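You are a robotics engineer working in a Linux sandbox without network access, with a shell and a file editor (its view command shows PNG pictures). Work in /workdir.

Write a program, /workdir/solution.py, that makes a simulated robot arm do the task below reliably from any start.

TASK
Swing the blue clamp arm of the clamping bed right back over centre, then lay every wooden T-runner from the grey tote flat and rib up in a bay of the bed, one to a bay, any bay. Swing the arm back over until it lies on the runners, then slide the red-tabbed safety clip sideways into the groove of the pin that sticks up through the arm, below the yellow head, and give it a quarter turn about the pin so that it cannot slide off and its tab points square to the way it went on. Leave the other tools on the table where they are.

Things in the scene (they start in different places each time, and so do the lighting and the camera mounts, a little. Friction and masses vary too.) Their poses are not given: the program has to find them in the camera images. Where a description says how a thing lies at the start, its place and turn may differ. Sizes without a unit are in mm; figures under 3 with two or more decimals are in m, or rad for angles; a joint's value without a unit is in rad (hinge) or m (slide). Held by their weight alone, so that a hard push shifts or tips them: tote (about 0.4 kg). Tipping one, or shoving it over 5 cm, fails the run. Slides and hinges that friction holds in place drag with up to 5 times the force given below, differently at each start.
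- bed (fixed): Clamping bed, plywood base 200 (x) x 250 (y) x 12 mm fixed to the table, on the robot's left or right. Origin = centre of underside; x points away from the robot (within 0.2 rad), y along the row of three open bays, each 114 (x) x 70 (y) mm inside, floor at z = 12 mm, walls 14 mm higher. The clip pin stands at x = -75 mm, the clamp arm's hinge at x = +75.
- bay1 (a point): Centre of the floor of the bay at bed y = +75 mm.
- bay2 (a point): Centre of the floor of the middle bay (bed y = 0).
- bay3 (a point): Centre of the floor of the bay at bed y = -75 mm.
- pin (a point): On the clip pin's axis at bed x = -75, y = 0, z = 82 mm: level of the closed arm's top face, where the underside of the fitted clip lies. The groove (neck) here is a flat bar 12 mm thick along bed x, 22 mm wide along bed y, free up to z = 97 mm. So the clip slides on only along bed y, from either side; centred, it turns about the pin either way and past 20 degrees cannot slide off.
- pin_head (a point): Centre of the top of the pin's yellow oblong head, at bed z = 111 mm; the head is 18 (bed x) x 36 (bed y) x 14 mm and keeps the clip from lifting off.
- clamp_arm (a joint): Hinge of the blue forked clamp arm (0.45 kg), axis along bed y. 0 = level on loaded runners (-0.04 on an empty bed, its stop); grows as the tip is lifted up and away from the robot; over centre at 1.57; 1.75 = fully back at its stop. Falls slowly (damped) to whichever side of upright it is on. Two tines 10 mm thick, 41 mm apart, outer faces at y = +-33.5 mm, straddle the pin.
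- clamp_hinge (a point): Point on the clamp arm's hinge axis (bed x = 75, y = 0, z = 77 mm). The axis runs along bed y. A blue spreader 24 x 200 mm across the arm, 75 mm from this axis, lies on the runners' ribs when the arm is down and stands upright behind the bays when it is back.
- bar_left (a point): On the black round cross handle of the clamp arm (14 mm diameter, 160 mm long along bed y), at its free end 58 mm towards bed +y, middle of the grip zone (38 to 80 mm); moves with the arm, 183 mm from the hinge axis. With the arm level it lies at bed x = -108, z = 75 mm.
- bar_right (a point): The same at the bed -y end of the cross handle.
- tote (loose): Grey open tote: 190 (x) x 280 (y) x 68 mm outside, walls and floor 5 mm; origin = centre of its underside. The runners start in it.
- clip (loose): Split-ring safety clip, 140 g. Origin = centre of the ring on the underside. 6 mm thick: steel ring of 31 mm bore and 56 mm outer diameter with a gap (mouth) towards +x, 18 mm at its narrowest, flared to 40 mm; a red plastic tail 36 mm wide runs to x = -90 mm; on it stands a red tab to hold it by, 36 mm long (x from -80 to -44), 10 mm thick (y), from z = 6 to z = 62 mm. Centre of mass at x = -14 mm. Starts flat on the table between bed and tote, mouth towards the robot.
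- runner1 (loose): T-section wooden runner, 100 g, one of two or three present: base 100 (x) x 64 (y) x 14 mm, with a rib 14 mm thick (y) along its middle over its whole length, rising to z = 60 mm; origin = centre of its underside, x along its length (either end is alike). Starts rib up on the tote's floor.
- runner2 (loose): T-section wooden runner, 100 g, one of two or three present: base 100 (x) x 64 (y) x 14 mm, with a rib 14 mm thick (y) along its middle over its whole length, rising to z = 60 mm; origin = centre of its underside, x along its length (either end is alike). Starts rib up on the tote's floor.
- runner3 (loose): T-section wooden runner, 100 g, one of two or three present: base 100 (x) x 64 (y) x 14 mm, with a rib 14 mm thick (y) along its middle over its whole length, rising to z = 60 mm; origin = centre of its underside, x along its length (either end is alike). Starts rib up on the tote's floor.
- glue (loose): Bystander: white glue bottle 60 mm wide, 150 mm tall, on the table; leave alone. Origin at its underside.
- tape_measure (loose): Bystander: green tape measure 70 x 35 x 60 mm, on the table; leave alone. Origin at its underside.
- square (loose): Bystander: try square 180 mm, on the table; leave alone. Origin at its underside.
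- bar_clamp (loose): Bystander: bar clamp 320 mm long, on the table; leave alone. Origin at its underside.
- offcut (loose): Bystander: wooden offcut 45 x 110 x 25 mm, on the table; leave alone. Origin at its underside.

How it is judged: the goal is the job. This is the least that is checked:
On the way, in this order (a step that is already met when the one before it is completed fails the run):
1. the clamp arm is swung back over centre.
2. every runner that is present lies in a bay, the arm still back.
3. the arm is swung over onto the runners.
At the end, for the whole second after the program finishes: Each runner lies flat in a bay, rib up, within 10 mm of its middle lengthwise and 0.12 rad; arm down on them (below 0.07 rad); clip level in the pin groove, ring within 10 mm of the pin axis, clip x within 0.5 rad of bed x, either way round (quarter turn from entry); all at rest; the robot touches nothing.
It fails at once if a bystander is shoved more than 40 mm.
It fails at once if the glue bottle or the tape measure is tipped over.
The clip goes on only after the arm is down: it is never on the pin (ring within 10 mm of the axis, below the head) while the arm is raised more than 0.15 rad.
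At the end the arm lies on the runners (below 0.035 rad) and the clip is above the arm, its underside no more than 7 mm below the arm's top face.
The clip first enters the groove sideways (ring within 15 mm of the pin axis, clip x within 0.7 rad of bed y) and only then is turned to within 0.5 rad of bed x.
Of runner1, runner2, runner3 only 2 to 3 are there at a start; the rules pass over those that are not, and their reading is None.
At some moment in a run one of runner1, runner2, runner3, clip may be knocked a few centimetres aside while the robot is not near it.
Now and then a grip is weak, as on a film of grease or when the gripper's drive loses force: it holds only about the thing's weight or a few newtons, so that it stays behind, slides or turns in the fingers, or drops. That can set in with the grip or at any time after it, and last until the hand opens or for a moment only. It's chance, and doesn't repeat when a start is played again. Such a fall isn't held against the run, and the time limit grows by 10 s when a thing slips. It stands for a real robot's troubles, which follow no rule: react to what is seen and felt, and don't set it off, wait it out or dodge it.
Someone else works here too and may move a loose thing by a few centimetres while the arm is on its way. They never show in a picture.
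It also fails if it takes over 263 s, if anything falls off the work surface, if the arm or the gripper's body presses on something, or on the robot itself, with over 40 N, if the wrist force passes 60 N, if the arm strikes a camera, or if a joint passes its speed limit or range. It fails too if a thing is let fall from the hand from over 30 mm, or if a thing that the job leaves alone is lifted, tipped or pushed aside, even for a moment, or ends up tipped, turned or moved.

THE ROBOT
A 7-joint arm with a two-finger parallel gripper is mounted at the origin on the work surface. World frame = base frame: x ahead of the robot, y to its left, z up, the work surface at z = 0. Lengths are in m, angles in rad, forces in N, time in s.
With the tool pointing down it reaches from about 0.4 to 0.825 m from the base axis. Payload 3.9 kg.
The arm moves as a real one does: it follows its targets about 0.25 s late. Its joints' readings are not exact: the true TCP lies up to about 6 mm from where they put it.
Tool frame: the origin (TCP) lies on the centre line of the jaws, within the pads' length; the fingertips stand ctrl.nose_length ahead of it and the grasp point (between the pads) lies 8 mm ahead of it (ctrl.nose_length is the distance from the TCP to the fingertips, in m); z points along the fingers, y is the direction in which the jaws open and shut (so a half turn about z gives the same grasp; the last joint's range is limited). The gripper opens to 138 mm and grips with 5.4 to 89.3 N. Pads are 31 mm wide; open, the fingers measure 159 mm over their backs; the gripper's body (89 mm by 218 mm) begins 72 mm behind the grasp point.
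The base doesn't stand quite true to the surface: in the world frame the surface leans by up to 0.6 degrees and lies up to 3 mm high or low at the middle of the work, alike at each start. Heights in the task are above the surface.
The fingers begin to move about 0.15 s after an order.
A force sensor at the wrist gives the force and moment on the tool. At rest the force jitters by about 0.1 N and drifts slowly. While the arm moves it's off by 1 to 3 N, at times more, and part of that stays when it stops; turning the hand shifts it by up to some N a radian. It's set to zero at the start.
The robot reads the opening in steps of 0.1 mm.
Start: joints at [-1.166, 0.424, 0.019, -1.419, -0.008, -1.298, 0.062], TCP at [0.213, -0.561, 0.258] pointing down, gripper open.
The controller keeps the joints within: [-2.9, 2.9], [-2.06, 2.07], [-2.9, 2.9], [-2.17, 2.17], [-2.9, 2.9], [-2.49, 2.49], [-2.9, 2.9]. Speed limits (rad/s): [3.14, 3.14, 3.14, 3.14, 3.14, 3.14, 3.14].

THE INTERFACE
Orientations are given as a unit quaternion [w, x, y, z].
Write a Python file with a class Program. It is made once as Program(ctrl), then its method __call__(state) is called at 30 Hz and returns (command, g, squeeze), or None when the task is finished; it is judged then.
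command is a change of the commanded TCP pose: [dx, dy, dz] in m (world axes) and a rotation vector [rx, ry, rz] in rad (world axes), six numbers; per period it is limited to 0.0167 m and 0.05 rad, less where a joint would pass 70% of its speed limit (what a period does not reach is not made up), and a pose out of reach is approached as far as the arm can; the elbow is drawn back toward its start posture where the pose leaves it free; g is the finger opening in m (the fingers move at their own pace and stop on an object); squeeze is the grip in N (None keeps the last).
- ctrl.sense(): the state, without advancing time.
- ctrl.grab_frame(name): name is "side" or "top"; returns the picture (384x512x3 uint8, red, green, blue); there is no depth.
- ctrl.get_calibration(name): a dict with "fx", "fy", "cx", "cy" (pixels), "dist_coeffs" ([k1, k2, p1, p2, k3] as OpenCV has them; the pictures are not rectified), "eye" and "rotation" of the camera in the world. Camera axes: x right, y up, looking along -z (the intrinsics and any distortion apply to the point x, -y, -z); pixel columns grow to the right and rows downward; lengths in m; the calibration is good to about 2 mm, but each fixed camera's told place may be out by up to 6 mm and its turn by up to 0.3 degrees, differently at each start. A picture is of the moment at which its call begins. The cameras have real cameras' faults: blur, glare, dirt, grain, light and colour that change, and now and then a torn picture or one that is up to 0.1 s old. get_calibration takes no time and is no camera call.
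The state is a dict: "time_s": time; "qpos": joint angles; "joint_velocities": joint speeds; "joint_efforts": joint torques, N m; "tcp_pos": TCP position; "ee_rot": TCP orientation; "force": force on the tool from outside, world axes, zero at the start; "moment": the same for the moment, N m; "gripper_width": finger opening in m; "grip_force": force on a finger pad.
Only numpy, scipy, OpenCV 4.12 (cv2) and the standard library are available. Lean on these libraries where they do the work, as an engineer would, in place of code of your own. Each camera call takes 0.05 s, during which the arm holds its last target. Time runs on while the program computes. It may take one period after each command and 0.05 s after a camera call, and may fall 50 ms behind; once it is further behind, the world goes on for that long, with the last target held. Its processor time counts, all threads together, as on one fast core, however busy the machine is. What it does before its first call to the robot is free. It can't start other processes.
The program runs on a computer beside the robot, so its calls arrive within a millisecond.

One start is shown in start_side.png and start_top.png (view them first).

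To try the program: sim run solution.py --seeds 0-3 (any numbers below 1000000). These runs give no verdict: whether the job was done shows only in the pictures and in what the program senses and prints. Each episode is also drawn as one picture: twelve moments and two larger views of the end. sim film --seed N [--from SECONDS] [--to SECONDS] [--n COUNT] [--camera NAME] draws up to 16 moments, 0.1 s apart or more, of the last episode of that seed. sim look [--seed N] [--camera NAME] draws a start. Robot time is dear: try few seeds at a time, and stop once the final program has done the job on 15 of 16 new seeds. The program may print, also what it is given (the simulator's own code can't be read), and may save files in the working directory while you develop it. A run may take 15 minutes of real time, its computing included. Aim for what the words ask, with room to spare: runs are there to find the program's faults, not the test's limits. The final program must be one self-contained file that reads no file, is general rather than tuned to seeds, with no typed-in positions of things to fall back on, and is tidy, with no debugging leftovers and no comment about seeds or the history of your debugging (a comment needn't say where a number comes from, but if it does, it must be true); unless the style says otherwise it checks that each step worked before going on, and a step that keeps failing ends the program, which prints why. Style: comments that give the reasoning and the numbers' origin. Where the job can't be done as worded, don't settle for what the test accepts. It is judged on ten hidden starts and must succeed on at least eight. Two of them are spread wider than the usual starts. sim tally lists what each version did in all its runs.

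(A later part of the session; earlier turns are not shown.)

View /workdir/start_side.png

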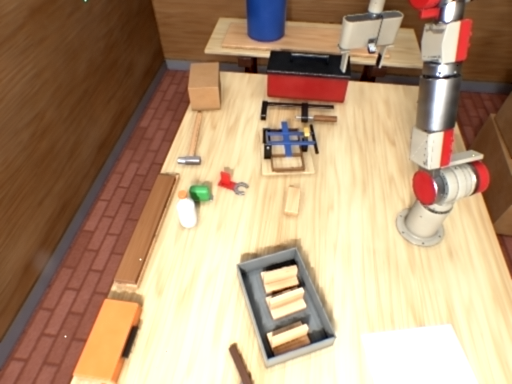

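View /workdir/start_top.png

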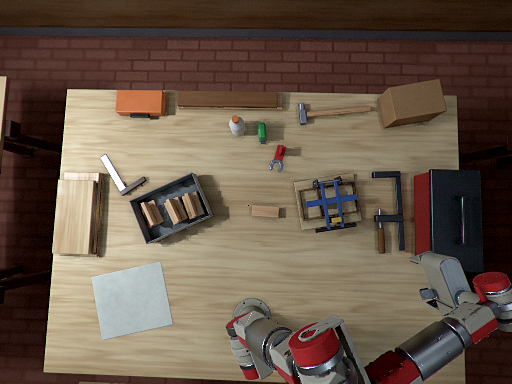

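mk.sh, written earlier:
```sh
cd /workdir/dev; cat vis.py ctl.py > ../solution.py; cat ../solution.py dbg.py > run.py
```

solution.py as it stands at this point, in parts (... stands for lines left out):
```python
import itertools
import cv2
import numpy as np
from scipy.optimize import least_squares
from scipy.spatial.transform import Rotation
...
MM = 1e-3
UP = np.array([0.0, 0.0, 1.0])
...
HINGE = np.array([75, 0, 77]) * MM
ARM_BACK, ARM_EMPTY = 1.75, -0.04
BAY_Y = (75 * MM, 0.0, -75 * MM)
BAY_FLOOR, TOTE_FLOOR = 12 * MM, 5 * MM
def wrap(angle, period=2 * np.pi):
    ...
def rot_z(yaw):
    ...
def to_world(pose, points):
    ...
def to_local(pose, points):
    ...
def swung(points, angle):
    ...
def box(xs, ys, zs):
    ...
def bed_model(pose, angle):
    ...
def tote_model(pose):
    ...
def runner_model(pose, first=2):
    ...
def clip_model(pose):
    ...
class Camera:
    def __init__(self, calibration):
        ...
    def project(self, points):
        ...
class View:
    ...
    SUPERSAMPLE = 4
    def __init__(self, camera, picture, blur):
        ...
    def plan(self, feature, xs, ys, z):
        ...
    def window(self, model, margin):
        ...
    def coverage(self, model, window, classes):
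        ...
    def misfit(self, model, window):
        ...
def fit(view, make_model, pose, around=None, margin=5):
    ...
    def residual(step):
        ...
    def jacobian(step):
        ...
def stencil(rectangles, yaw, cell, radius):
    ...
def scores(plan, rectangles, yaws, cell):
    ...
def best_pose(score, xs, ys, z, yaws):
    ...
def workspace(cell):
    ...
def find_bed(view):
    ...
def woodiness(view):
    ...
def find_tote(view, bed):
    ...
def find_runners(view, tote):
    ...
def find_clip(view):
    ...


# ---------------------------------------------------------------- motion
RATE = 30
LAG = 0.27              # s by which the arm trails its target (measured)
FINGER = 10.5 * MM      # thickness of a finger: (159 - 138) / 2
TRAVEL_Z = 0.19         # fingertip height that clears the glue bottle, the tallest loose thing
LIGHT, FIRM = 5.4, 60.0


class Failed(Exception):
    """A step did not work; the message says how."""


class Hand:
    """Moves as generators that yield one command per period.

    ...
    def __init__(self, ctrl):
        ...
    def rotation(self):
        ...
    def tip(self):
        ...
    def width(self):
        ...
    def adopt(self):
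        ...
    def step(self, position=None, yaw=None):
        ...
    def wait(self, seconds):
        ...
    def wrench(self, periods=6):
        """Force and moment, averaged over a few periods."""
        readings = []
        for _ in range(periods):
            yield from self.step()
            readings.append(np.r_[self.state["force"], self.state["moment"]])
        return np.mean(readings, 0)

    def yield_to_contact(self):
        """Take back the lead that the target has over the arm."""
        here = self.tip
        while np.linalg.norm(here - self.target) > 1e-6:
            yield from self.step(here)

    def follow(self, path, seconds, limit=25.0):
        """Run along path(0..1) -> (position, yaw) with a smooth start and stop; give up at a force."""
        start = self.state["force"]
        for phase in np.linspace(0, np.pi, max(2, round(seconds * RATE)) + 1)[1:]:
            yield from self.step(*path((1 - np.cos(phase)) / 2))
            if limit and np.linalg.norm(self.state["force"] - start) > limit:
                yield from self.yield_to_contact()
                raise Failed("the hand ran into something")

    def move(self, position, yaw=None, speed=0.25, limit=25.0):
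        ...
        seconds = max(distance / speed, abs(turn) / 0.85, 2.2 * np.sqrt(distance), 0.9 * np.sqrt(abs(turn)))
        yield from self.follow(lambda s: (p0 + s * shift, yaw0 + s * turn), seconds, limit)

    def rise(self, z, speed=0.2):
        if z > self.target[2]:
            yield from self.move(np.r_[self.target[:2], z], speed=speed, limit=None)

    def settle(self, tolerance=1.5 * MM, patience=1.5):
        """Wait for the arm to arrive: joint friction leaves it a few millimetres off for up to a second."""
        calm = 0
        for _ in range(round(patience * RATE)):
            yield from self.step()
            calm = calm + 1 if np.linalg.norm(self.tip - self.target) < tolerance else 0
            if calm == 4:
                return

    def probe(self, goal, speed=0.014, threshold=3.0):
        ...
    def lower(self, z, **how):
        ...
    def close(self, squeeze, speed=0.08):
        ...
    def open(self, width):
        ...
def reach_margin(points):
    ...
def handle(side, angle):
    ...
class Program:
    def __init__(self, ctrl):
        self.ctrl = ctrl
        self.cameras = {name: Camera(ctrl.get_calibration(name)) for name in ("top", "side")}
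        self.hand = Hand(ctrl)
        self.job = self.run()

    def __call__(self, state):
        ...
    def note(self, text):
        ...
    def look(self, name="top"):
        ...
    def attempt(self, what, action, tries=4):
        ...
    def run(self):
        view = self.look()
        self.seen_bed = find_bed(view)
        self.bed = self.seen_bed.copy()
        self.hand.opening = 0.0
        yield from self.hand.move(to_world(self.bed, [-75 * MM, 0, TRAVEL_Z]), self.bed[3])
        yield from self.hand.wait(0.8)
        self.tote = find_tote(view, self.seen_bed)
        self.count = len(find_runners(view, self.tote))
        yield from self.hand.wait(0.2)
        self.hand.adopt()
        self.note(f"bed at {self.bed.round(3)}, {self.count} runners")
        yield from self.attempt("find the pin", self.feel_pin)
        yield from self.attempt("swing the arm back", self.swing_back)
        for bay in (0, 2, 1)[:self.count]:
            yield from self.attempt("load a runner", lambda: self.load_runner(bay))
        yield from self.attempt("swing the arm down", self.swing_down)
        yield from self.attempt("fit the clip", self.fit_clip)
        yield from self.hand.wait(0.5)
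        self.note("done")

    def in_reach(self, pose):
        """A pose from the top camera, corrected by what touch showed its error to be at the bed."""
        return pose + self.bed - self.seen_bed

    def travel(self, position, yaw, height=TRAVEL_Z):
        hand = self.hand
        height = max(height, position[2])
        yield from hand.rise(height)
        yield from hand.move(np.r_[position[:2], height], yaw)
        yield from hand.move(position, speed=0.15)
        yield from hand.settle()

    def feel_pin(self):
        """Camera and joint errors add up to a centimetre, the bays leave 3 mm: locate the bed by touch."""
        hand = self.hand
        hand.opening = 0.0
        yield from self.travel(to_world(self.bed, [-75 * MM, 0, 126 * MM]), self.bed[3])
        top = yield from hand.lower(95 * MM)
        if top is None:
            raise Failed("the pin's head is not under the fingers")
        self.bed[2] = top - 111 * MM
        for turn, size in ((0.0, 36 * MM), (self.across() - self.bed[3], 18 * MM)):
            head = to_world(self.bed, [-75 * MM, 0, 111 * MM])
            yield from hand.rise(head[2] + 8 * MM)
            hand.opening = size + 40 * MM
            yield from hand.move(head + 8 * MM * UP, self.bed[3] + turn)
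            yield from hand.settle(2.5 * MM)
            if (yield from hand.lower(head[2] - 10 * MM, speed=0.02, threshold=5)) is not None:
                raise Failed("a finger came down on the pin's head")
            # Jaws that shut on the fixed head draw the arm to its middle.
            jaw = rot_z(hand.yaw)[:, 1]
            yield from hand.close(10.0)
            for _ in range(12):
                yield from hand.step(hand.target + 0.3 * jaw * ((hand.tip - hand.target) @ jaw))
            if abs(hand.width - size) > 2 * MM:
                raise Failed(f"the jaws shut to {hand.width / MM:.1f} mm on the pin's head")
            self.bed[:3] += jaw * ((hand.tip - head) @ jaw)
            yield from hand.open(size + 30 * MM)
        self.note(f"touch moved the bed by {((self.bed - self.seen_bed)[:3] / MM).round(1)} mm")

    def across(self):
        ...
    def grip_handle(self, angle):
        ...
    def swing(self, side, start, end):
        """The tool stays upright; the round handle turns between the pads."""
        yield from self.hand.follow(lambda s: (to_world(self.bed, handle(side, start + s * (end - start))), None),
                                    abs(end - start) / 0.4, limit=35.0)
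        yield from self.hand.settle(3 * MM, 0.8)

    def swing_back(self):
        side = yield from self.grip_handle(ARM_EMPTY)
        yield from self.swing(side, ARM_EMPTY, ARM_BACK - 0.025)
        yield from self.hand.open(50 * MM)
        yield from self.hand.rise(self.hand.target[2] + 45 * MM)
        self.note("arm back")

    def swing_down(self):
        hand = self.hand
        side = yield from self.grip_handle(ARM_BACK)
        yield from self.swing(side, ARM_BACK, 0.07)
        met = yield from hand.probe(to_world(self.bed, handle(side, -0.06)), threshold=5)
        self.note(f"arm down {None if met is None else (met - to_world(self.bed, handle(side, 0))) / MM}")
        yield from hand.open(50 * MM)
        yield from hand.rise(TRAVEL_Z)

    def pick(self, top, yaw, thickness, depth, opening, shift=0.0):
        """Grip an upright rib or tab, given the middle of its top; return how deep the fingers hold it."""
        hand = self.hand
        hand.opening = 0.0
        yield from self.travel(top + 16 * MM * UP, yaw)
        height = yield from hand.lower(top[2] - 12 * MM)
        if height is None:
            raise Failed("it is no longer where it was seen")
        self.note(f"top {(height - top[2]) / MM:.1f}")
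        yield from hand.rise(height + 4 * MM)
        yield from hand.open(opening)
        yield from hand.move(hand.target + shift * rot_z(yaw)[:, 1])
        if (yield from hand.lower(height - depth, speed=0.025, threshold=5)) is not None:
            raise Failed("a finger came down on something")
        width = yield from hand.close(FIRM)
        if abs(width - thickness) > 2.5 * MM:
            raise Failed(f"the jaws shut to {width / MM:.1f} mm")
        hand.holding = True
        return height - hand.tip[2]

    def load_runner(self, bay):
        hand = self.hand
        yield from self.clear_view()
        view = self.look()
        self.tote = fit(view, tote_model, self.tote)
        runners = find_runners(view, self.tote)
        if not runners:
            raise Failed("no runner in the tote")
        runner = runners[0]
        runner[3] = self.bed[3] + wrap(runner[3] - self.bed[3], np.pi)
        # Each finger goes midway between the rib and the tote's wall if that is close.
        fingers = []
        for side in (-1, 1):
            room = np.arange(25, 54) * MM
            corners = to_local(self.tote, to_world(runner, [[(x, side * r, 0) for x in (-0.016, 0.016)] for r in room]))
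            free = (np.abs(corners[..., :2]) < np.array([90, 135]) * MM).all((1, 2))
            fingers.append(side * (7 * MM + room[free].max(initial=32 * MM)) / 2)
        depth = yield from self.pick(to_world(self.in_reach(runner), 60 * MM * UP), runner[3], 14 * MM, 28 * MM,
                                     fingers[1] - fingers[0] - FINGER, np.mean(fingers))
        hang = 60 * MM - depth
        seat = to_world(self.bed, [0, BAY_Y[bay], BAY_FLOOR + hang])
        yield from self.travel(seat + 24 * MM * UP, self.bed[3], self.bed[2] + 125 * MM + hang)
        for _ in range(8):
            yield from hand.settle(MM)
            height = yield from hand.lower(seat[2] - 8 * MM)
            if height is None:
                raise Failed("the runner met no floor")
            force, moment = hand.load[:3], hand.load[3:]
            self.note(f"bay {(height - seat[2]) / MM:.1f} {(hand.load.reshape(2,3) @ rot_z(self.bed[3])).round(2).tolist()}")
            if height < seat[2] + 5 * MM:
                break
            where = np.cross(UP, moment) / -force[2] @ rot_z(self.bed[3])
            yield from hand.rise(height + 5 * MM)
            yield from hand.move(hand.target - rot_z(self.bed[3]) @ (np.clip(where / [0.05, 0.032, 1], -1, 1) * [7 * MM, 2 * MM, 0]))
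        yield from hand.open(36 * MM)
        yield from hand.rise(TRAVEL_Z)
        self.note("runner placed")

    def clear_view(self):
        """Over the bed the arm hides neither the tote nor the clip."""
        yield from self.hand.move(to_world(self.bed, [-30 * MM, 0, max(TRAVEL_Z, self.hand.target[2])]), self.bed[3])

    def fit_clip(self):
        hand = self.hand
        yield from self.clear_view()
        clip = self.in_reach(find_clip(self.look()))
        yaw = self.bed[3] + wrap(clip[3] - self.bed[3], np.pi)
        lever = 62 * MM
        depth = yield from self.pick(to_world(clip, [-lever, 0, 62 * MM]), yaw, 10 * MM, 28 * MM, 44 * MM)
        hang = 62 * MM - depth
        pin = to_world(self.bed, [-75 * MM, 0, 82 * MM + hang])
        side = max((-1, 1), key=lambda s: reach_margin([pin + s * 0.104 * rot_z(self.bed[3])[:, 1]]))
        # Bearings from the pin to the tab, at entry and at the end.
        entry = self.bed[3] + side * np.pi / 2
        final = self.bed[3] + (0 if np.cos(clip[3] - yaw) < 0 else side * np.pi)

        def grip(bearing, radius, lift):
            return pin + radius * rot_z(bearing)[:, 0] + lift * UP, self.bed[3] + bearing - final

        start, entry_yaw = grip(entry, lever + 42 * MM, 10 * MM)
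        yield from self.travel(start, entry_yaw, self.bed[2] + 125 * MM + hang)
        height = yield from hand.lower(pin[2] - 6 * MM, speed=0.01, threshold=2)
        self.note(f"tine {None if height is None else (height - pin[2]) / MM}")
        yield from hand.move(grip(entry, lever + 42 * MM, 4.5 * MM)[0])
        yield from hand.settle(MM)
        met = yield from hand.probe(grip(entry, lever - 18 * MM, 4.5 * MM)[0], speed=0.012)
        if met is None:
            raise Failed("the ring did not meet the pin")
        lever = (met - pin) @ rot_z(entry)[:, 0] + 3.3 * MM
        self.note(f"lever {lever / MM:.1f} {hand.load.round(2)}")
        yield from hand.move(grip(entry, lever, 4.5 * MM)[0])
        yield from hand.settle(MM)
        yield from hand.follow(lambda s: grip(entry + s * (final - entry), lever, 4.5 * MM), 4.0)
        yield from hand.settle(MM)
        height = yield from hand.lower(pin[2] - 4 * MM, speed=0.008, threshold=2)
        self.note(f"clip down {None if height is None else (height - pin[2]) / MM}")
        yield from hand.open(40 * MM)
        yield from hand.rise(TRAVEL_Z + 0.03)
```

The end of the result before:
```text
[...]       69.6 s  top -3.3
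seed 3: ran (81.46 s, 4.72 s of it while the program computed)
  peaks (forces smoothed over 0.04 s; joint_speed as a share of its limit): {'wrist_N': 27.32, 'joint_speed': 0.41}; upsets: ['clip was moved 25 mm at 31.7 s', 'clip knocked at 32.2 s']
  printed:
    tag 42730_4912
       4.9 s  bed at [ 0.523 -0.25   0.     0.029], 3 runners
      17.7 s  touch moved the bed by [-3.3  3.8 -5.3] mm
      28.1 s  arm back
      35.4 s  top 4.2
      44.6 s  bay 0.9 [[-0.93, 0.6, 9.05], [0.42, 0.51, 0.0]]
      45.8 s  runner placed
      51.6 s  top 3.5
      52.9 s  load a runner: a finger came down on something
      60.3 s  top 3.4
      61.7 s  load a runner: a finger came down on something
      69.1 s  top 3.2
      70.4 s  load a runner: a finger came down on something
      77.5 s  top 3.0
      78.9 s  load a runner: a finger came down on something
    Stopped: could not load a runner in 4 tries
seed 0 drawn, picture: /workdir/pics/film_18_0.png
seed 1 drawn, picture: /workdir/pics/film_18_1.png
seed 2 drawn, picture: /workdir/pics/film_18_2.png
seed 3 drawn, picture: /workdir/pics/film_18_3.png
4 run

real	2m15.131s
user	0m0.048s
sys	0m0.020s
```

```bash
cd /workdir/dev; cat > lg.py <<'E'
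import pickle,sys,numpy as np
from scipy.spatial.transform import Rotation as R
np.set_printoptions(suppress=True,linewidth=220)
d=pickle.load(open('/workdir/data/r_%s.pkl'%sys.argv[1],'rb')); a,b=map(float,sys.argv[2:4]); k=int(sys.argv[4]) if len(sys.argv)>4 else 2
for st,p,yaw,o,sq in [l for l in d['L'] if a<=l[0]['time_s']<=b][::k]:
    e=(R.from_quat(st['ee_rot'],scalar_first=True)*(R.from_euler('z',yaw)*R.from_euler('x',np.pi)).inv()).as_rotvec()
    print('%.2f'%st['time_s'],(p*1e3).round(1),((st['tcp_pos']-[0,0,.019]-p)*1e3).round(1),e.round(3),st['force'].round(1),st['moment'].round(2),'%.1f %.1f %.1f'%(o*1e3,st['gripper_width']*1e3,st['grip_force']))
E
python3 lg.py 40066_1666 34 38.2; python3 lg.py 40066_1666 22 29 5
```

View /workdir/pics/film_18_0.png

```text
34.00 [604.7 180.8  75.5] [ 3.  -0.1 25. ] [-0.    -0.003 -0.003] [ 0.5 -1.2 -0.4] [ 0.03 -0.07  0.02] 0.0 0.5 0.0
34.07 [604.7 180.8  75.5] [ 2.8 -0.3 16.5] [-0.001 -0.003 -0.003] [ 1.3 -0.4 -0.8] [ 0.03 -0.07 -0.  ] 0.0 0.5 0.0
34.13 [604.7 180.8  75.5] [ 2.2 -0.4 10.4] [-0.001 -0.003 -0.002] [ 0.8  0.2 -0.9] [ 0.02 -0.05  0.01] 0.0 0.5 0.0
34.20 [604.7 180.8  75.5] [ 1.7 -0.3  6.6] [-0.001 -0.002 -0.002] [ 0.4  0.2 -0.5] [ 0.03 -0.08  0.01] 0.0 0.5 0.0
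34.27 [604.7 180.8  75.5] [ 1.4 -0.2  4.2] [-0.    -0.002 -0.001] [0.4 0.5 0. ] [ 0.   -0.07  0.01] 0.0 0.5 0.0
34.33 [604.7 180.8  75.5] [ 1.1 -0.1  2.8] [-0.    -0.002 -0.001] [ 0.6 -0.   0.2] [ 0.01 -0.08  0.02] 0.0 0.5 0.0
34.40 [604.7 180.8  75.5] [ 0.9 -0.1  1.9] [-0.    -0.001 -0.001] [ 0.7  0.3 -0.3] [ 0.01 -0.06  0.01] 0.0 0.5 0.0
34.47 [604.7 180.8  75.5] [ 0.7 -0.1  1.3] [-0.    -0.001 -0.001] [0.7 0.3 0.2] [ 0.02 -0.07 -0.01] 0.0 0.5 0.0
34.53 [604.7 180.8  75.5] [ 0.6 -0.1  0.9] [-0.    -0.001 -0.   ] [1.  0.6 0.3] [ 0.02 -0.07  0.  ] 0.0 0.5 0.0
34.60 [604.7 180.8  75.5] [ 0.5 -0.1  0.6] [-0.    -0.001 -0.   ] [0.9 0.5 0.4] [ 0.02 -0.06  0.01] 0.0 0.5 0.0
34.67 [604.7 180.8  75.5] [ 0.3 -0.1  0.4] [-0. -0. -0.] [0.7 0.4 0.4] [ 0.02 -0.07  0.02] 0.0 0.5 0.0
34.73 [604.7 180.8  74.6] [ 0.1 -0.1  1.1] [-0. -0. -0.] [0.8 0.4 0.2] [ 0.01 -0.06 -0.  ] 0.0 0.5 0.0
34.80 [604.7 180.8  73.7] [-0.  -0.2  1.8] [-0.  0. -0.] [0.8 0.2 0.4] [ 0.02 -0.06  0.  ] 0.0 0.5 0.0
34.87 [604.7 180.8  72.7] [-0.1 -0.2  2.5] [-0.  0. -0.] [ 1.   0.3 -0. ] [ 0.03 -0.06 -0.01] 0.0 0.5 0.0
34.93 [604.7 180.8  71.8] [-0.1 -0.2  2.9] [-0.  0. -0.] [0.9 0.1 0.4] [ 0.02 -0.07  0.01] 0.0 0.5 0.0
35.00 [604.7 180.8  70.9] [ 0.1 -0.1  3.3] [-0.  0. -0.] [ 0.9 -0.   0.6] [ 0.01 -0.06  0.01] 0.0 0.5 0.0
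35.07 [604.7 180.8  69.9] [ 0.2 -0.1  3.6] [ 0. -0. -0.] [1.1 0.4 0.3] [ 0.02 -0.08  0.  ] 0.0 0.5 0.0
35.13 [604.7 180.8  69. ] [0.4 0.  3.8] [ 0. -0. -0.] [0.9 0.4 0.5] [ 0.02 -0.06  0.01] 0.0 0.5 0.0
35.20 [604.7 180.8  68.1] [0.7 0.1 4. ] [ 0.    -0.001 -0.   ] [0.7 0.3 0.2] [ 0.03 -0.07 -0.  ] 0.0 0.5 0.0
35.27 [604.7 180.8  67.1] [0.9 0.2 4.2] [ 0.    -0.001 -0.   ] [0.9 0.6 0.4] [ 0.01 -0.08 -0.01] 0.0 0.5 0.0
35.33 [604.7 180.8  66.2] [0.8 0.2 3.9] [ 0.001 -0.002 -0.   ] [1.2 0.4 0.1] [ 0.04 -0.07  0.01] 0.0 0.5 0.0
35.40 [604.7 180.8  65.3] [0.4 0.  3.8] [ 0.    -0.001 -0.   ] [0.8 0.9 0. ] [-0.   -0.04  0.01] 0.0 0.5 0.0
35.47 [604.7 180.8  64.3] [0.4 0.  3.8] [ 0.    -0.001 -0.   ] [0.8 0.6 0.6] [ 0.03 -0.07 -0.01] 0.0 0.5 0.0
35.53 [604.7 180.8  63.4] [ 0.3 -0.   3.8] [ 0. -0. -0.] [1.2 0.2 0.3] [ 0.01 -0.07  0.01] 0.0 0.5 0.0
35.60 [604.7 180.8  62.5] [ 0.3 -0.   3.8] [ 0. -0. -0.] [0.7 0.3 0.5] [ 0.02 -0.07 -0.01] 0.0 0.5 0.0
35.67 [604.7 180.8  61.5] [ 0.3 -0.   3.8] [ 0. -0. -0.] [1.2 0.6 0.4] [ 0.03 -0.07 -0.01] 0.0 0.5 0.0
35.73 [604.7 180.8  60.6] [ 0.3 -0.1  3.8] [ 0. -0. -0.] [0.8 0.4 0.3] [ 0.01 -0.07  0.01] 0.0 0.5 0.0
35.80 [604.7 180.8  59.7] [ 0.3 -0.1  3.8] [ 0. -0. -0.] [0.9 0.8 0.4] [ 0.02 -0.06 -0.  ] 0.0 0.5 0.0
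35.87 [604.7 180.8  63.3] [ 0.2 -0.1  0. ] [-0. -0.  0.] [0.4 0.9 4.5] [ 0.11 -0.03  0.01] 0.0 0.5 2.2
35.93 [604.7 180.8  63.3] [ 0.3 -0.1 -0.1] [-0. -0.  0.] [-1.   0.6  8.8] [0.1  0.32 0.01] 0.0 0.5 4.2
36.00 [604.7 180.8  63.3] [ 0.3 -0.1 -0.1] [-0. -0.  0.] [-0.6  0.6  8.5] [0.09 0.24 0.01] 0.0 0.5 4.1
36.07 [604.7 180.8  63.8] [ 0.3 -0.1 -0.6] [-0. -0.  0.] [-0.3  0.8  8.2] [0.11 0.16 0.03] 0.0 0.5 3.9
36.13 [604.7 180.8  66.7] [ 0.2 -0.1 -3.5] [-0.    -0.001  0.001] [0.2 0.8 7.9] [0.11 0.07 0.01] 0.0 0.5 3.7
36.20 [604.7 180.8  67.3] [ 0.2 -0.1 -4.1] [-0.    -0.001  0.001] [0.4 0.8 7.3] [0.14 0.   0.01] 49.5 0.5 3.5
36.27 [604.7 180.8  67.3] [ 0.2 -0.1 -4. ] [-0.    -0.001  0.001] [0.7 0.9 7. ] [ 0.14 -0.05 -0.  ] 49.5 0.5 3.3
36.33 [604.7 180.8  67.3] [ 0.2 -0.1 -4. ] [ 0.    -0.001  0.001] [0.7 0.7 6.8] [ 0.12 -0.05  0.02] 49.5 0.5 3.2
36.40 [604.7 180.8  67.3] [-1.2 -1.5 -4. ] [-0.003  0.004  0.   ] [ 0.6 -2.3  7.2] [-0.31  0.01 -0.  ] 49.5 6.3 3.1
36.47 [604.7 180.8  67.3] [-1.8 -3.7 -4. ] [-0.004  0.007 -0.002] [-1.5 -1.5  8.6] [-0.16  0.31  0.01] 49.5 21.4 4.0
36.53 [604.7 180.8  67.3] [-1.3 -5.8 -3.9] [-0.004  0.007 -0.001] [-1.2 -0.7  8.1] [-0.11  0.23  0.02] 49.5 38.6 4.0
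36.60 [604.7 180.8  67.3] [-0.9 -7.8 -3.9] [-0.003  0.007 -0.001] [-1.8  0.2  8.4] [0.23 0.3  0.07] 49.5 46.8 4.1
36.67 [604.7 180.8  67.3] [-0.9 -8.3 -3.9] [-0.004  0.007 -0.001] [-0.4 -1.1  7.5] [-0.15  0.11 -0.  ] 49.5 48.8 3.5
36.73 [604.7 180.8  67.3] [-0.9 -8.4 -3.9] [-0.004  0.007 -0.001] [-0.2 -1.   6.9] [-0.14  0.07 -0.  ] 49.5 49.4 3.3
36.80 [604.7 180.8  67.3] [-1.  -8.4 -3.9] [-0.004  0.007 -0.001] [-0.2 -1.   6.8] [-0.11  0.04  0.01] 49.5 49.5 3.3
36.87 [604.7 180.8  65.6] [-1.  -8.4 -2.2] [-0.004  0.007 -0.001] [ 0.2 -0.9  6.6] [-0.1   0.03  0.01] 49.5 49.5 3.2
36.93 [604.7 180.8  63.9] [-1.  -8.4 -0.5] [-0.004  0.007 -0.001] [ 0.4 -0.7  6.3] [-0.1  -0.03  0.  ] 49.5 49.5 3.1
37.00 [604.7 180.8  62.3] [-1.1 -8.4  1.1] [-0.004  0.007 -0.003] [ 0.5 -0.9  6.2] [-0.11 -0.06 -0.01] 49.5 49.5 3.0
37.07 [604.7 180.8  60.6] [-1.1 -8.4  2.8] [-0.004  0.007 -0.004] [ 0.7 -0.7  5.9] [-0.08 -0.1  -0.01] 49.5 49.5 2.9
37.13 [604.7 180.8  58.9] [-1.1 -8.4  4.5] [-0.004  0.006 -0.004] [-0.4 -1.1  6.3] [-0.13  0.12  0.03] 49.5 49.5 3.2
37.20 [604.7 180.8  57.3] [-0.6 -8.2  6. ] [-0.004  0.005 -0.001] [-1.1 -0.7  9.4] [-0.02  0.29  0.04] 49.5 49.5 4.8
37.27 [604.7 180.8  63.2] [-0.1 -7.9  0. ] [-0.003  0.004 -0.   ] [-2.8 -1.  14.4] [0.07 0.5  0.05] 49.5 49.5 7.1
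37.33 [604.7 180.8  63.2] [ 0.4 -7.6 -0.1] [-0.003  0.002 -0.   ] [-3.9 -0.8 18.9] [0.17 0.69 0.08] 49.5 49.5 9.4
37.40 [604.7 180.8  63.2] [ 0.6 -7.6 -0.1] [-0.002  0.002 -0.   ] [-3.1 -1.  18.2] [0.17 0.57 0.07] 49.5 49.5 9.0
37.47 [604.7 180.8  63.2] [ 0.6 -7.6 -0.1] [-0.002  0.002 -0.   ] [-3.  -1.1 18.1] [0.17 0.53 0.06] 49.5 49.5 9.0
37.53 [604.7 180.8  65.4] [ 0.6 -7.6 -2.3] [-0.002  0.002 -0.   ] [-2.6 -1.  17.7] [0.19 0.48 0.05] 49.5 49.5 8.8
37.60 [604.7 180.8  71.7] [ 0.6 -7.6 -8.6] [-0.002  0.001 -0.   ] [-2.3 -0.9 17.4] [0.18 0.43 0.05] 49.5 49.5 8.7
37.67 [604.7 180.8  81.8] [  0.5  -7.6 -18.7] [-0.002  0.002 -0.   ] [-1.3 -0.6 16.5] [0.21 0.21 0.03] 49.5 49.5 8.2
37.73 [604.7 180.8  94.9] [  0.5  -7.6 -31.7] [-0.003  0.002 -0.002] [ 0.5 -0.1 12.6] [ 0.17 -0.13 -0.01] 49.5 49.5 6.3
37.80 [604.7 180.8 110.2] [  0.2  -7.5 -46.7] [-0.002  0.004 -0.006] [ 3.7  0.5 -0.6] [ 0.01 -0.37 -0.  ] 49.5 49.5 0.1
37.87 [604.7 180.8 126.6] [ -3.6  -7.8 -59.6] [-0.005  0.015 -0.009] [ 0.7 -0.3 -2.6] [ 0.03 -0.05  0.02] 49.5 49.5 0.0
37.93 [604.7 180.8 143. ] [ -5.   -7.7 -65.2] [-0.007  0.02  -0.008] [-1.5 -0.1 -1.2] [-0.01 -0.03  0.01] 49.5 49.5 0.0
38.00 [604.7 180.8 158.3] [ -1.8  -6.  -66.9] [-0.005  0.011 -0.007] [-0.1  0.9 -1. ] [ 0.04 -0.08  0.01] 49.5 49.5 0.0
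38.07 [604.7 180.8 171.4] [ -0.2  -4.7 -65.8] [-0.004  0.007 -0.005] [-0.3  1.9 -1.5] [ 0.06 -0.15  0.  ] 49.5 49.5 0.0
38.13 [604.7 180.8 181.5] [ -0.7  -3.9 -61.3] [-0.004  0.008 -0.004] [ 0.3 -0.1  0.7] [ 0.   -0.06  0.  ] 49.5 49.5 0.0
38.20 [604.7 180.8 187.8] [ -0.7  -2.7 -53.1] [-0.005  0.007 -0.002] [ 2.5  1.5 -1.2] [ 0.02 -0.07  0.01] 49.5 49.5 0.0
22.02 [ 448.7 -335.6   48.2] [ 0.2 -0.1  0.6] [-0. -0. -0.] [0.3 0.1 0. ] [ 0.02 -0.06  0.  ] 47.3 50.0 0.0
22.19 [ 448.7 -335.6   48.2] [ 0.2 -0.1  0.2] [-0. -0. -0.] [0.5 0.2 0.1] [ 0.01 -0.07  0.  ] 34.0 49.3 0.0
22.36 [ 448.7 -335.6   48.2] [ 0.2 -0.1  0.1] [-0. -0. -0.] [0.5 0.1 0.2] [ 0.02 -0.06  0.01] 20.6 37.8 0.0
22.52 [ 448.7 -335.6   48.2] [ 0.2 -0.1 -0.1] [ 0.  0. -0.] [0.4 0.  0.2] [ 0.03 -0.06 -0.01] 7.3 24.5 0.0
22.69 [ 448.7 -335.6   48.2] [ 0.2 -0.1 -0.1] [0. 0. 0.] [0.5 0.1 0.6] [ 0.04 -0.04 -0.01] 0.0 13.6 25.0
22.86 [ 448.7 -335.6   48.3] [ 0.2 -0.1 -0.2] [0. 0. 0.] [0.3 0.5 1.6] [ 0.07 -0.02  0.  ] 0.0 13.6 25.0
23.02 [ 448.6 -335.7   49.9] [ 0.2 -0.1 -1.8] [0. 0. 0.] [0.1 0.6 2.5] [0.1  0.   0.02] 0.0 13.6 25.0
23.19 [ 448.5 -335.7   53.7] [ 0.4 -0.  -5.7] [0.    0.001 0.   ] [-0.1  1.   3.1] [0.17 0.05 0.01] 0.0 13.6 25.0
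23.36 [ 448.4 -335.7   59.8] [  0.4  -0.  -11.7] [0.    0.001 0.   ] [ 0.6  0.3 -0.1] [ 0.05 -0.1   0.02] 0.0 13.6 25.0
23.52 [ 448.7 -335.6   68. ] [ -0.1  -0.1 -15.7] [-0.001 -0.001  0.   ] [ 6.2 -3.6 -5.3] [-0.76 -0.82 -0.  ] 0.0 13.6 25.0
23.69 [ 449.6 -335.5   78.1] [ -1.   -0.4 -18.7] [-0.002 -0.001 -0.   ] [ 6.  -3.6 -5.5] [-0.81 -0.77 -0.01] 0.0 13.6 25.0
23.86 [ 451.3 -335.2   90. ] [ -2.3  -0.7 -21.8] [-0.002 -0.001 -0.001] [ 5.3 -3.7 -5.5] [-0.83 -0.78 -0.01] 0.0 13.6 25.0
24.02 [ 454.2 -334.6  103.5] [ -4.2  -1.2 -24.7] [-0.001 -0.001 -0.001] [ 6.2 -3.  -6.4] [-0.79 -0.82 -0.01] 0.0 13.6 25.0
24.19 [ 458.6 -333.9  118. ] [ -6.6  -1.9 -27.1] [-0.    -0.001 -0.001] [ 6.3 -3.7 -5.4] [-0.71 -0.9   0.  ] 0.0 13.6 25.0
24.36 [ 464.6 -332.8  133.4] [ -9.3  -2.6 -29. ] [-0.    -0.    -0.001] [ 6.5 -4.5 -7.5] [-0.77 -0.9  -0.  ] 0.0 13.6 25.0
24.52 [ 472.5 -331.3  149. ] [-12.4  -3.4 -30.2] [-0.     0.    -0.001] [ 7.3 -3.9 -8.7] [-0.84 -0.89 -0.02] 0.0 13.6 25.0
24.69 [ 482.3 -329.5  164.4] [-15.6  -4.2 -30.7] [-0.     0.001  0.   ] [ 6.1 -3.6 -8.6] [-0.9  -0.85 -0.  ] 0.0 13.6 25.0
24.86 [ 493.9 -327.4  179.2] [-19.5  -5.1 -30.4] [0.    0.003 0.001] [ 5.7 -3.9 -7.8] [-0.89 -0.71 -0.  ] 0.0 13.6 25.0
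25.02 [ 507.2 -325.   192.8] [-23.7  -6.2 -29.6] [0.002 0.005 0.   ] [ 5.2 -3.6 -8.6] [-0.79 -0.6   0.02] 0.0 13.6 25.0
25.19 [ 521.8 -322.4  204.9] [-26.3  -6.9 -26.1] [ 0.001  0.002 -0.001] [ 5.8 -3.8 -9.9] [-0.77 -0.69  0.03] 0.0 13.6 25.0
25.36 [ 537.3 -319.6  215.3] [-26.7  -7.2 -20.5] [-0.003 -0.004  0.   ] [  6.3  -4.4 -12.3] [-0.99 -0.93  0.01] 0.0 13.6 25.0
25.52 [ 553.3 -316.7  223.8] [-29.4  -8.  -17.7] [-0.001 -0.002 -0.001] [  5.  -4. -13.] [-0.78 -0.74  0.05] 0.0 13.6 25.0
25.69 [ 569.3 -313.8  230.4] [-32.1  -8.8 -14.9] [ 0.001  0.002 -0.003] [  3.2  -2.2 -10.7] [-0.52 -0.28  0.08] 0.0 13.6 25.0
25.86 [ 584.9 -311.   235.1] [-33.7  -9.3 -11.5] [ 0.002  0.006 -0.004] [ 0.8 -0.4 -7.2] [-0.27  0.2   0.09] 0.0 13.6 25.0
26.02 [ 599.6 -308.3  238.2] [-33.6  -9.5  -7.6] [ 0.003  0.012 -0.006] [-1.7 -0.9 -5.2] [-0.3   0.63  0.16] 0.0 13.6 25.0
26.19 [ 613.  -305.9  239.9] [-27.2  -8.5  -2.3] [-0.004  0.005 -0.004] [-3.  -0.6  1.1] [-0.12  1.02  0.06] 0.0 13.6 25.0
26.36 [ 624.9 -303.7  240.5] [-22.6  -7.7   1.1] [-0.007  0.002 -0.003] [-3.7 -0.3  6.4] [-0.03  1.16  0.04] 0.0 13.6 25.0
26.52 [ 634.9 -301.9  240.4] [-19.   -7.1   2.3] [-0.008  0.    -0.002] [-2.7 -1.8  4.8] [-0.28  0.87  0.02] 0.0 13.6 25.0
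26.69 [ 642.9 -300.5  240. ] [-15.6  -6.6   2.8] [-0.008 -0.001 -0.003] [-2.7 -1.7  5.8] [-0.31  0.72  0.05] 0.0 13.6 25.0
26.86 [ 648.9 -299.4  239.4] [-12.   -5.9   2.9] [-0.008 -0.001 -0.003] [-1.6 -1.8  5.4] [-0.44  0.58  0.04] 0.0 13.6 25.0
27.02 [ 652.6 -298.7  238.9] [-8.5 -5.3  2.7] [-0.007 -0.001 -0.003] [-0.8 -1.5  5.4] [-0.49  0.49  0.04] 0.0 13.6 25.0
27.19 [ 654.2 -298.4  238.7] [-5.  -4.7  2.2] [-0.007 -0.001 -0.004] [-0.4 -2.1  5.1] [-0.5   0.39  0.05] 0.0 13.6 25.0
27.36 [ 654.2 -298.4  238.7] [-2.  -4.2  1.7] [-0.007 -0.002 -0.004] [-0.1 -2.7  5. ] [-0.56  0.32  0.05] 0.0 13.6 25.0
27.52 [ 654.2 -298.4  238.7] [-1.2 -4.   1.6] [-0.007 -0.001 -0.004] [-0.4 -2.5  5. ] [-0.51  0.43  0.07] 0.0 13.6 25.0
27.69 [ 654.2 -298.4  238.7] [-0.9 -4.   1.6] [-0.007 -0.001 -0.004] [-0.3 -2.2  5.4] [-0.52  0.38  0.07] 0.0 13.6 25.0
27.86 [ 654.2 -298.4  238.7] [-0.8 -4.   1.6] [-0.007 -0.001 -0.004] [-0.3 -2.3  5.3] [-0.53  0.39  0.07] 0.0 13.6 25.0
28.02 [ 654.2 -298.4  238.7] [-0.8 -4.   1.6] [-0.007 -0.001 -0.004] [-0.3 -2.1  5.2] [-0.51  0.4   0.05] 0.0 13.6 25.0
28.19 [ 654.2 -298.4  238.7] [-0.8 -4.   1.6] [-0.007 -0.001 -0.004] [-0.2 -2.1  5.2] [-0.52  0.41  0.05] 50.0 13.6 25.0
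28.36 [ 654.2 -298.4  238.7] [ 5.7  7.4 -0.9] [ 0.009 -0.008  0.002] [ 1.1 -2.2 -1. ] [-0.16 -0.01 -0.01] 50.0 42.1 0.0
28.52 [ 654.2 -298.4  247.2] [ 6.6  9.8 -9.3] [ 0.007 -0.007  0.01 ] [ 1.  -1.2  0.6] [-0.07 -0.01 -0.01] 50.0 49.7 0.0
28.69 [ 654.2 -298.4  270.9] [ -0.5   0.4 -31.1] [ 0.006  0.004 -0.002] [-0.  -1.  -1.7] [-0.05 -0.01 -0.  ] 50.0 50.0 0.0
28.86 [ 654.2 -298.4  283.7] [ -0.8   0.2 -29.3] [ 0.005  0.009 -0.001] [1.1 0.1 0.4] [ 0.02 -0.08 -0.  ] 50.0 50.0 0.0
```

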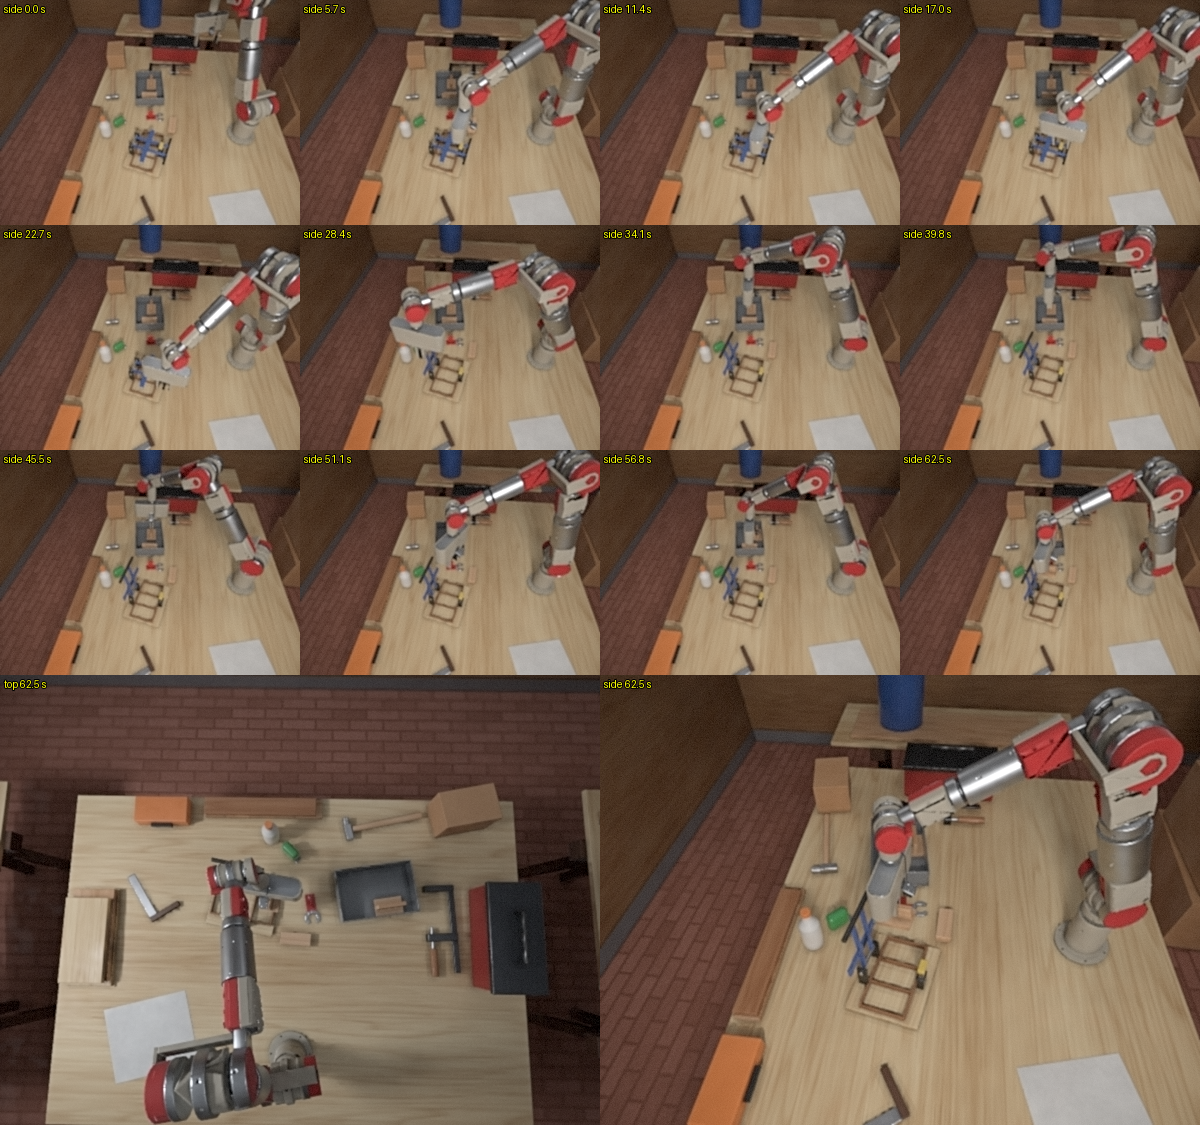

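```bash
cd /workdir/dev; python3 - <<'E'
s=open('ctl.py').read()
def rep(a,b):
    global s
    assert s.count(a)==1,(a,s.count(a)); s=s.replace(a,b)
a=s.index('    def follow('); b=s.index('    def settle(')
s=s[:a]+'''    def follow(self, path, seconds, limit):
        """Run along path(time) -> (position, yaw); give up if the force changes by more than limit."""
        start = self.state["force"]
        for time in np.linspace(0, seconds, max(2, round(seconds * RATE)) + 1)[1:]:
            yield from self.step(*path(time))
            if np.linalg.norm(self.state["force"] - start) > limit:
                yield from self.relax()
                raise Failed("the hand ran into something")

    def move(self, *stops, speed=0.22, limit=15.0):
        """Straight legs through (position, yaw) stops; each starts as the last fades, which rounds the corners."""
        points = np.array([np.r_[self.target, self.yaw]] + [np.r_[p, yaw] for p, yaw in stops])
        legs = np.diff(points, axis=0)
        lengths, turns = np.linalg.norm(legs[:, :3], axis=1), np.abs(legs[:, 3])
        # Mean rates; the peaks are pi/2 higher. The roots keep short legs to 0.8 m/s^2 and 5 rad/s^2.
        spans = np.max([lengths / speed, turns / 0.85, 2.5 * np.sqrt(lengths), np.sqrt(turns)], 0) + 1e-3
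        overlaps = np.r_[0, 0.2 * np.minimum(spans[:-1], spans[1:])]
        ends = np.cumsum(spans - overlaps)

        def path(time):
            point = points[0] + ease(1 + (time - ends) / spans) @ legs
            return point[:3], point[3]

        yield from self.follow(path, ends[-1], limit)

    def shift(self, offset, limit=15.0):
        yield from self.move((self.target + offset, self.yaw), limit=limit)

    def rise(self, z):
        if z > self.target[2]:
            yield from self.shift((z - self.target[2]) * UP, limit=45.0)

    def back_off(self):
        """Leave a surface: joint friction keeps the arm pressed on it until the target is some 6 mm away."""
        height = self.tip[2]
        yield from self.rise(height + 10 * MM)
        for _ in range(RATE):
            if self.tip[2] > height + 4 * MM:
                return
            yield from self.step()

'''+s[b:]
rep('''    def yield_to_contact(self):
        """Take back the lead that the target has over the arm."""''','''    def relax(self):
        """Put the target where the arm is: held off its target it winds up, and jumps when freed."""''')
rep('''class Failed(''','''def ease(share):
    return (1 - np.cos(np.pi * np.clip(share, 0, 1))) / 2


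class Failed(''')
rep("yield from self.hand.move(to_world(self.bed, [-75 * MM, 0, TRAVEL_Z]), self.bed[3])","yield from self.hand.move((to_world(self.bed, [-75 * MM, 0, TRAVEL_Z]), self.bed[3]))")
a=s.index('    def travel('); b=s.index('    def feel_pin(')
s=s[:a]+'''    def travel(self, position, yaw, height=TRAVEL_Z):
        """Up, across and down.

        The raised clamp arm stands 264 mm tall just behind the bays, so the hand enters and leaves the bed
        along the row of bays, square to it, through a gate where its body is clear of the spreader's end.
        """
        hand = self.hand
        height = max(height, position[2])
        stops = [(np.r_[hand.target[:2], max(height, hand.target[2])], hand.yaw)]
        ends = to_local(self.bed, [hand.target, position])[:, 1]
        if self.raised and np.abs(ends).min() < GATE - 20 * MM < np.abs(ends).max():
            gate = to_world(self.bed, [-15 * MM, np.sign(ends[np.abs(ends).argmax()]) * GATE, 0])
            stops.append((np.r_[gate[:2], height], self.bed[3]))
        stops += [(np.r_[position[:2], height], yaw), (position, yaw)]
        yield from hand.move(*stops)
        yield from hand.settle()

'''+s[b:]
rep("LIGHT, FIRM","GATE = 0.23             # half the spreader (100 mm) and half the gripper's body (109 mm), with room\nLIGHT, FIRM")
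rep("        self.job = self.run()","        self.raised = False\n        self.job = self.run()")
rep('''            yield from hand.rise(head[2] + 8 * MM)
            hand.opening = size + 40 * MM
            yield from hand.move(head + 8 * MM * UP, self.bed[3] + turn)''','''            yield from hand.rise(head[2] + 10 * MM)
            hand.opening = size + 40 * MM
            yield from hand.move((hand.target, self.bed[3] + turn))''')
rep("        self.bed[2] = top - 111 * MM\n","        self.bed[2] = top - 111 * MM\n        yield from hand.back_off()\n")
rep('''        yield from self.hand.follow(lambda s: (to_world(self.bed, handle(side, start + s * (end - start))), None),
                                    abs(end - start) / 0.4, limit=35.0)
        yield from self.hand.settle(3 * MM, 0.8)
''','''        seconds = abs(end - start) / 0.35

        def path(time):
            return to_world(self.bed, handle(side, start + ease(time / seconds) * (end - start))), None

        yield from self.hand.follow(path, seconds + LAG, limit=35.0)
        yield from self.hand.relax()
''')
rep('''        yield from self.swing(side, ARM_EMPTY, ARM_BACK - 0.025)
''','''        yield from self.swing(side, ARM_EMPTY, ARM_BACK - 0.025)
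        self.raised = True
''')
rep("met = yield from hand.probe(to_world(self.bed, handle(side, -0.06)), threshold=5)","self.raised = False\n        met = yield from hand.probe(np.r_[hand.target[:2], to_world(self.bed, handle(side, -0.06))[2]], threshold=5)")
rep('''        yield from hand.rise(height + 4 * MM)
        yield from hand.open(opening)
        yield from hand.move(hand.target + shift * rot_z(yaw)[:, 1])
''','''        yield from hand.back_off()
        hand.opening = opening
        yield from hand.shift(shift * rot_z(yaw)[:, 1])
        yield from hand.settle(2 * MM)
''')
rep('''            yield from hand.rise(height + 5 * MM)
            yield from hand.move(hand.target - rot_z''','''            yield from hand.back_off()
            yield from hand.shift(-rot_z''')
rep("self.hand.move(to_world(self.bed, [-30 * MM, 0, max(TRAVEL_Z, self.hand.target[2])]), self.bed[3])","self.travel(to_world(self.bed, [-30 * MM, 0, max(TRAVEL_Z, self.hand.target[2])]), self.bed[3])")
rep("yield from hand.move(grip(entry, lever + 42 * MM, 4.5 * MM)[0])","yield from hand.back_off()\n        yield from hand.move(grip(entry, lever + 42 * MM, 4.5 * MM))")
rep("yield from hand.move(grip(entry, lever, 4.5 * MM)[0])","yield from hand.move(grip(entry, lever, 4.5 * MM))")
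rep("hand.follow(lambda s: grip(entry + s * (final - entry), lever, 4.5 * MM), 4.0)","hand.follow(lambda t: grip(entry + ease(t / 4) * (final - entry), lever, 4.5 * MM), 4.0, 25.0)")
open('ctl.py','w').write(s)
E
sh mk.sh; cd ..; time sim run dev/run.py --seeds 0-3
```

```text
seed 0: ran (139.51 s, 7.41 s of it while the program computed)
  peaks (forces smoothed over 0.04 s; joint_speed as a share of its limit): {'wrist_N': 14.95, 'joint_speed': 0.4}; upsets: ['runner2 knocked at 46.3 s']
  printed:
    tag 40125_3749
       6.7 s  bed at [ 0.534  0.181  0.    -0.195], 2 runners
      19.8 s  touch moved the bed by [-3.7 -3.8 -1.4] mm
      30.4 s  arm back
      39.1 s  top -3.7
      49.5 s  bay 0.2 [[-1.08, -0.12, 9.29], [0.19, 0.08, -0.0]]
      50.8 s  runner placed
      58.4 s  top -5.1
      62.7 s  load a runner: it slipped out of the fingers
      73.0 s  top -5.1
      83.3 s  bay -0.4 [[-0.76, -0.08, 9.3], [0.18, -0.08, 0.0]]
      84.7 s  runner placed
      96.8 s  arm down [0.17636897 0.26480411 5.14147317]
     107.8 s  fit the clip: it is no longer where it was seen
     117.5 s  fit the clip: it is no longer where it was seen
     126.8 s  fit the clip: it is no longer where it was seen
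     136.5 s  fit the clip: it is no longer where it was seen
    Stopped: could not fit the clip in 4 tries
seed 1: ran (123.72 s, 8.57 s of it while the program computed)
  peaks (forces smoothed over 0.04 s; joint_speed as a share of its limit): {'wrist_N': 18.03, 'joint_speed': 0.47}; upsets: ['runner2 knocked at 51.3 s']
  printed:
    tag 40066_1666
       6.0 s  bed at [ 0.544 -0.249  0.     0.179], 2 runners
      19.4 s  touch moved the bed by [-0.  -7.9 -5.5] mm
      30.1 s  arm back
      39.2 s  top 3.7
      49.4 s  bay 0.9 [[-1.18, 0.56, 8.28], [0.44, 0.18, 0.05]]
      50.7 s  runner placed
      58.2 s  top 3.5
      68.4 s  bay -0.6 [[-0.57, 1.18, 5.9], [0.4, 0.03, 0.07]]
      69.7 s  runner placed
      82.3 s  arm down [-0.56227085  3.36719248  5.85756801]
      92.6 s  fit the clip: it is no longer where it was seen
     102.0 s  fit the clip: it is no longer where it was seen
     111.6 s  fit the clip: it is no longer where it was seen
     120.7 s  fit the clip: it is no longer where it was seen
    Stopped: could not fit the clip in 4 tries
seed 2: ran (153.57 s, 5.58 s of it while the program computed)
  peaks (forces smoothed over 0.04 s; joint_speed as a share of its limit): {'wrist_N': 15.94, 'joint_speed': 0.41}; upsets: ['clip knocked at 51.5 s', 'clip was moved 19 mm at 60.4 s']
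  printed:
    tag 39848_4533
       8.0 s  bed at [ 0.477  0.351  0.    -0.164], 3 runners
      21.6 s  touch moved the bed by [-4.5 -6.4 -0.4] mm
      32.3 s  arm back
      41.0 s  top -3.5
      45.3 s  load a runner: it slipped out of the fingers
      55.1 s  top -3.5
      65.4 s  bay 0.2 [[-1.23, 0.0, 8.35], [-0.1, 0.12, -0.02]]
      66.7 s  runner placed
      74.8 s  top -5.2
      85.5 s  bay -0.6 [[-0.06, 0.38, 7.54], [0.01, 0.08, -0.02]]
      86.8 s  runner placed
      94.1 s  top -4.4
     104.3 s  bay 2.7 [[0.09, 0.14, 6.37], [0.16, 0.26, -0.0]]
     105.6 s  runner placed
     118.0 s  arm down [0.2466224  0.23982268 2.14057321]
     128.5 s  top -1.6
     137.3 s  tine -0.08278657041713156
     143.6 s  lever 63.1 [ 0.99  4.76 -0.25  1.15 -0.31  0.04]
     150.2 s  clip down -0.47645104298182916
     151.9 s  done
seed 3: ran (110.04 s, 5.09 s of it while the program computed)
  peaks (forces smoothed over 0.04 s; joint_speed as a share of its limit): {'wrist_N': 21.11, 'joint_speed': 0.4}; upsets: ['clip knocked at 32.2 s', 'clip was moved 25 mm at 34.1 s']
  printed:
    tag 42730_4912
       5.6 s  bed at [ 0.523 -0.25   0.     0.029], 3 runners
      18.7 s  touch moved the bed by [-3.3  3.8 -5.3] mm
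      29.5 s  arm back
      38.0 s  top 4.1
      47.9 s  bay 0.8 [[-0.85, 0.57, 8.68], [0.41, 0.52, -0.01]]
      49.2 s  runner placed
      56.4 s  top 3.5
      66.5 s  bay -0.9 [[-1.49, 1.46, 10.41], [0.59, 0.44, 0.0]]
      67.8 s  runner placed
      75.3 s  load a runner: it is no longer where it was seen
      85.9 s  load a runner: it is no longer where it was seen
      96.5 s  load a runner: it is no longer where it was seen
     107.0 s  load a runner: it is no longer where it was seen
    Stopped: could not load a runner in 4 tries
seed 0 drawn, picture: /workdir/pics/film_22_0.png
seed 1 drawn, picture: /workdir/pics/film_22_1.png
seed 2 drawn, picture: /workdir/pics/film_22_2.png
seed 3 drawn, picture: /workdir/pics/film_22_3.png
4 run

real	3m30.932s
user	0m0.042s
sys	0m0.017s
```

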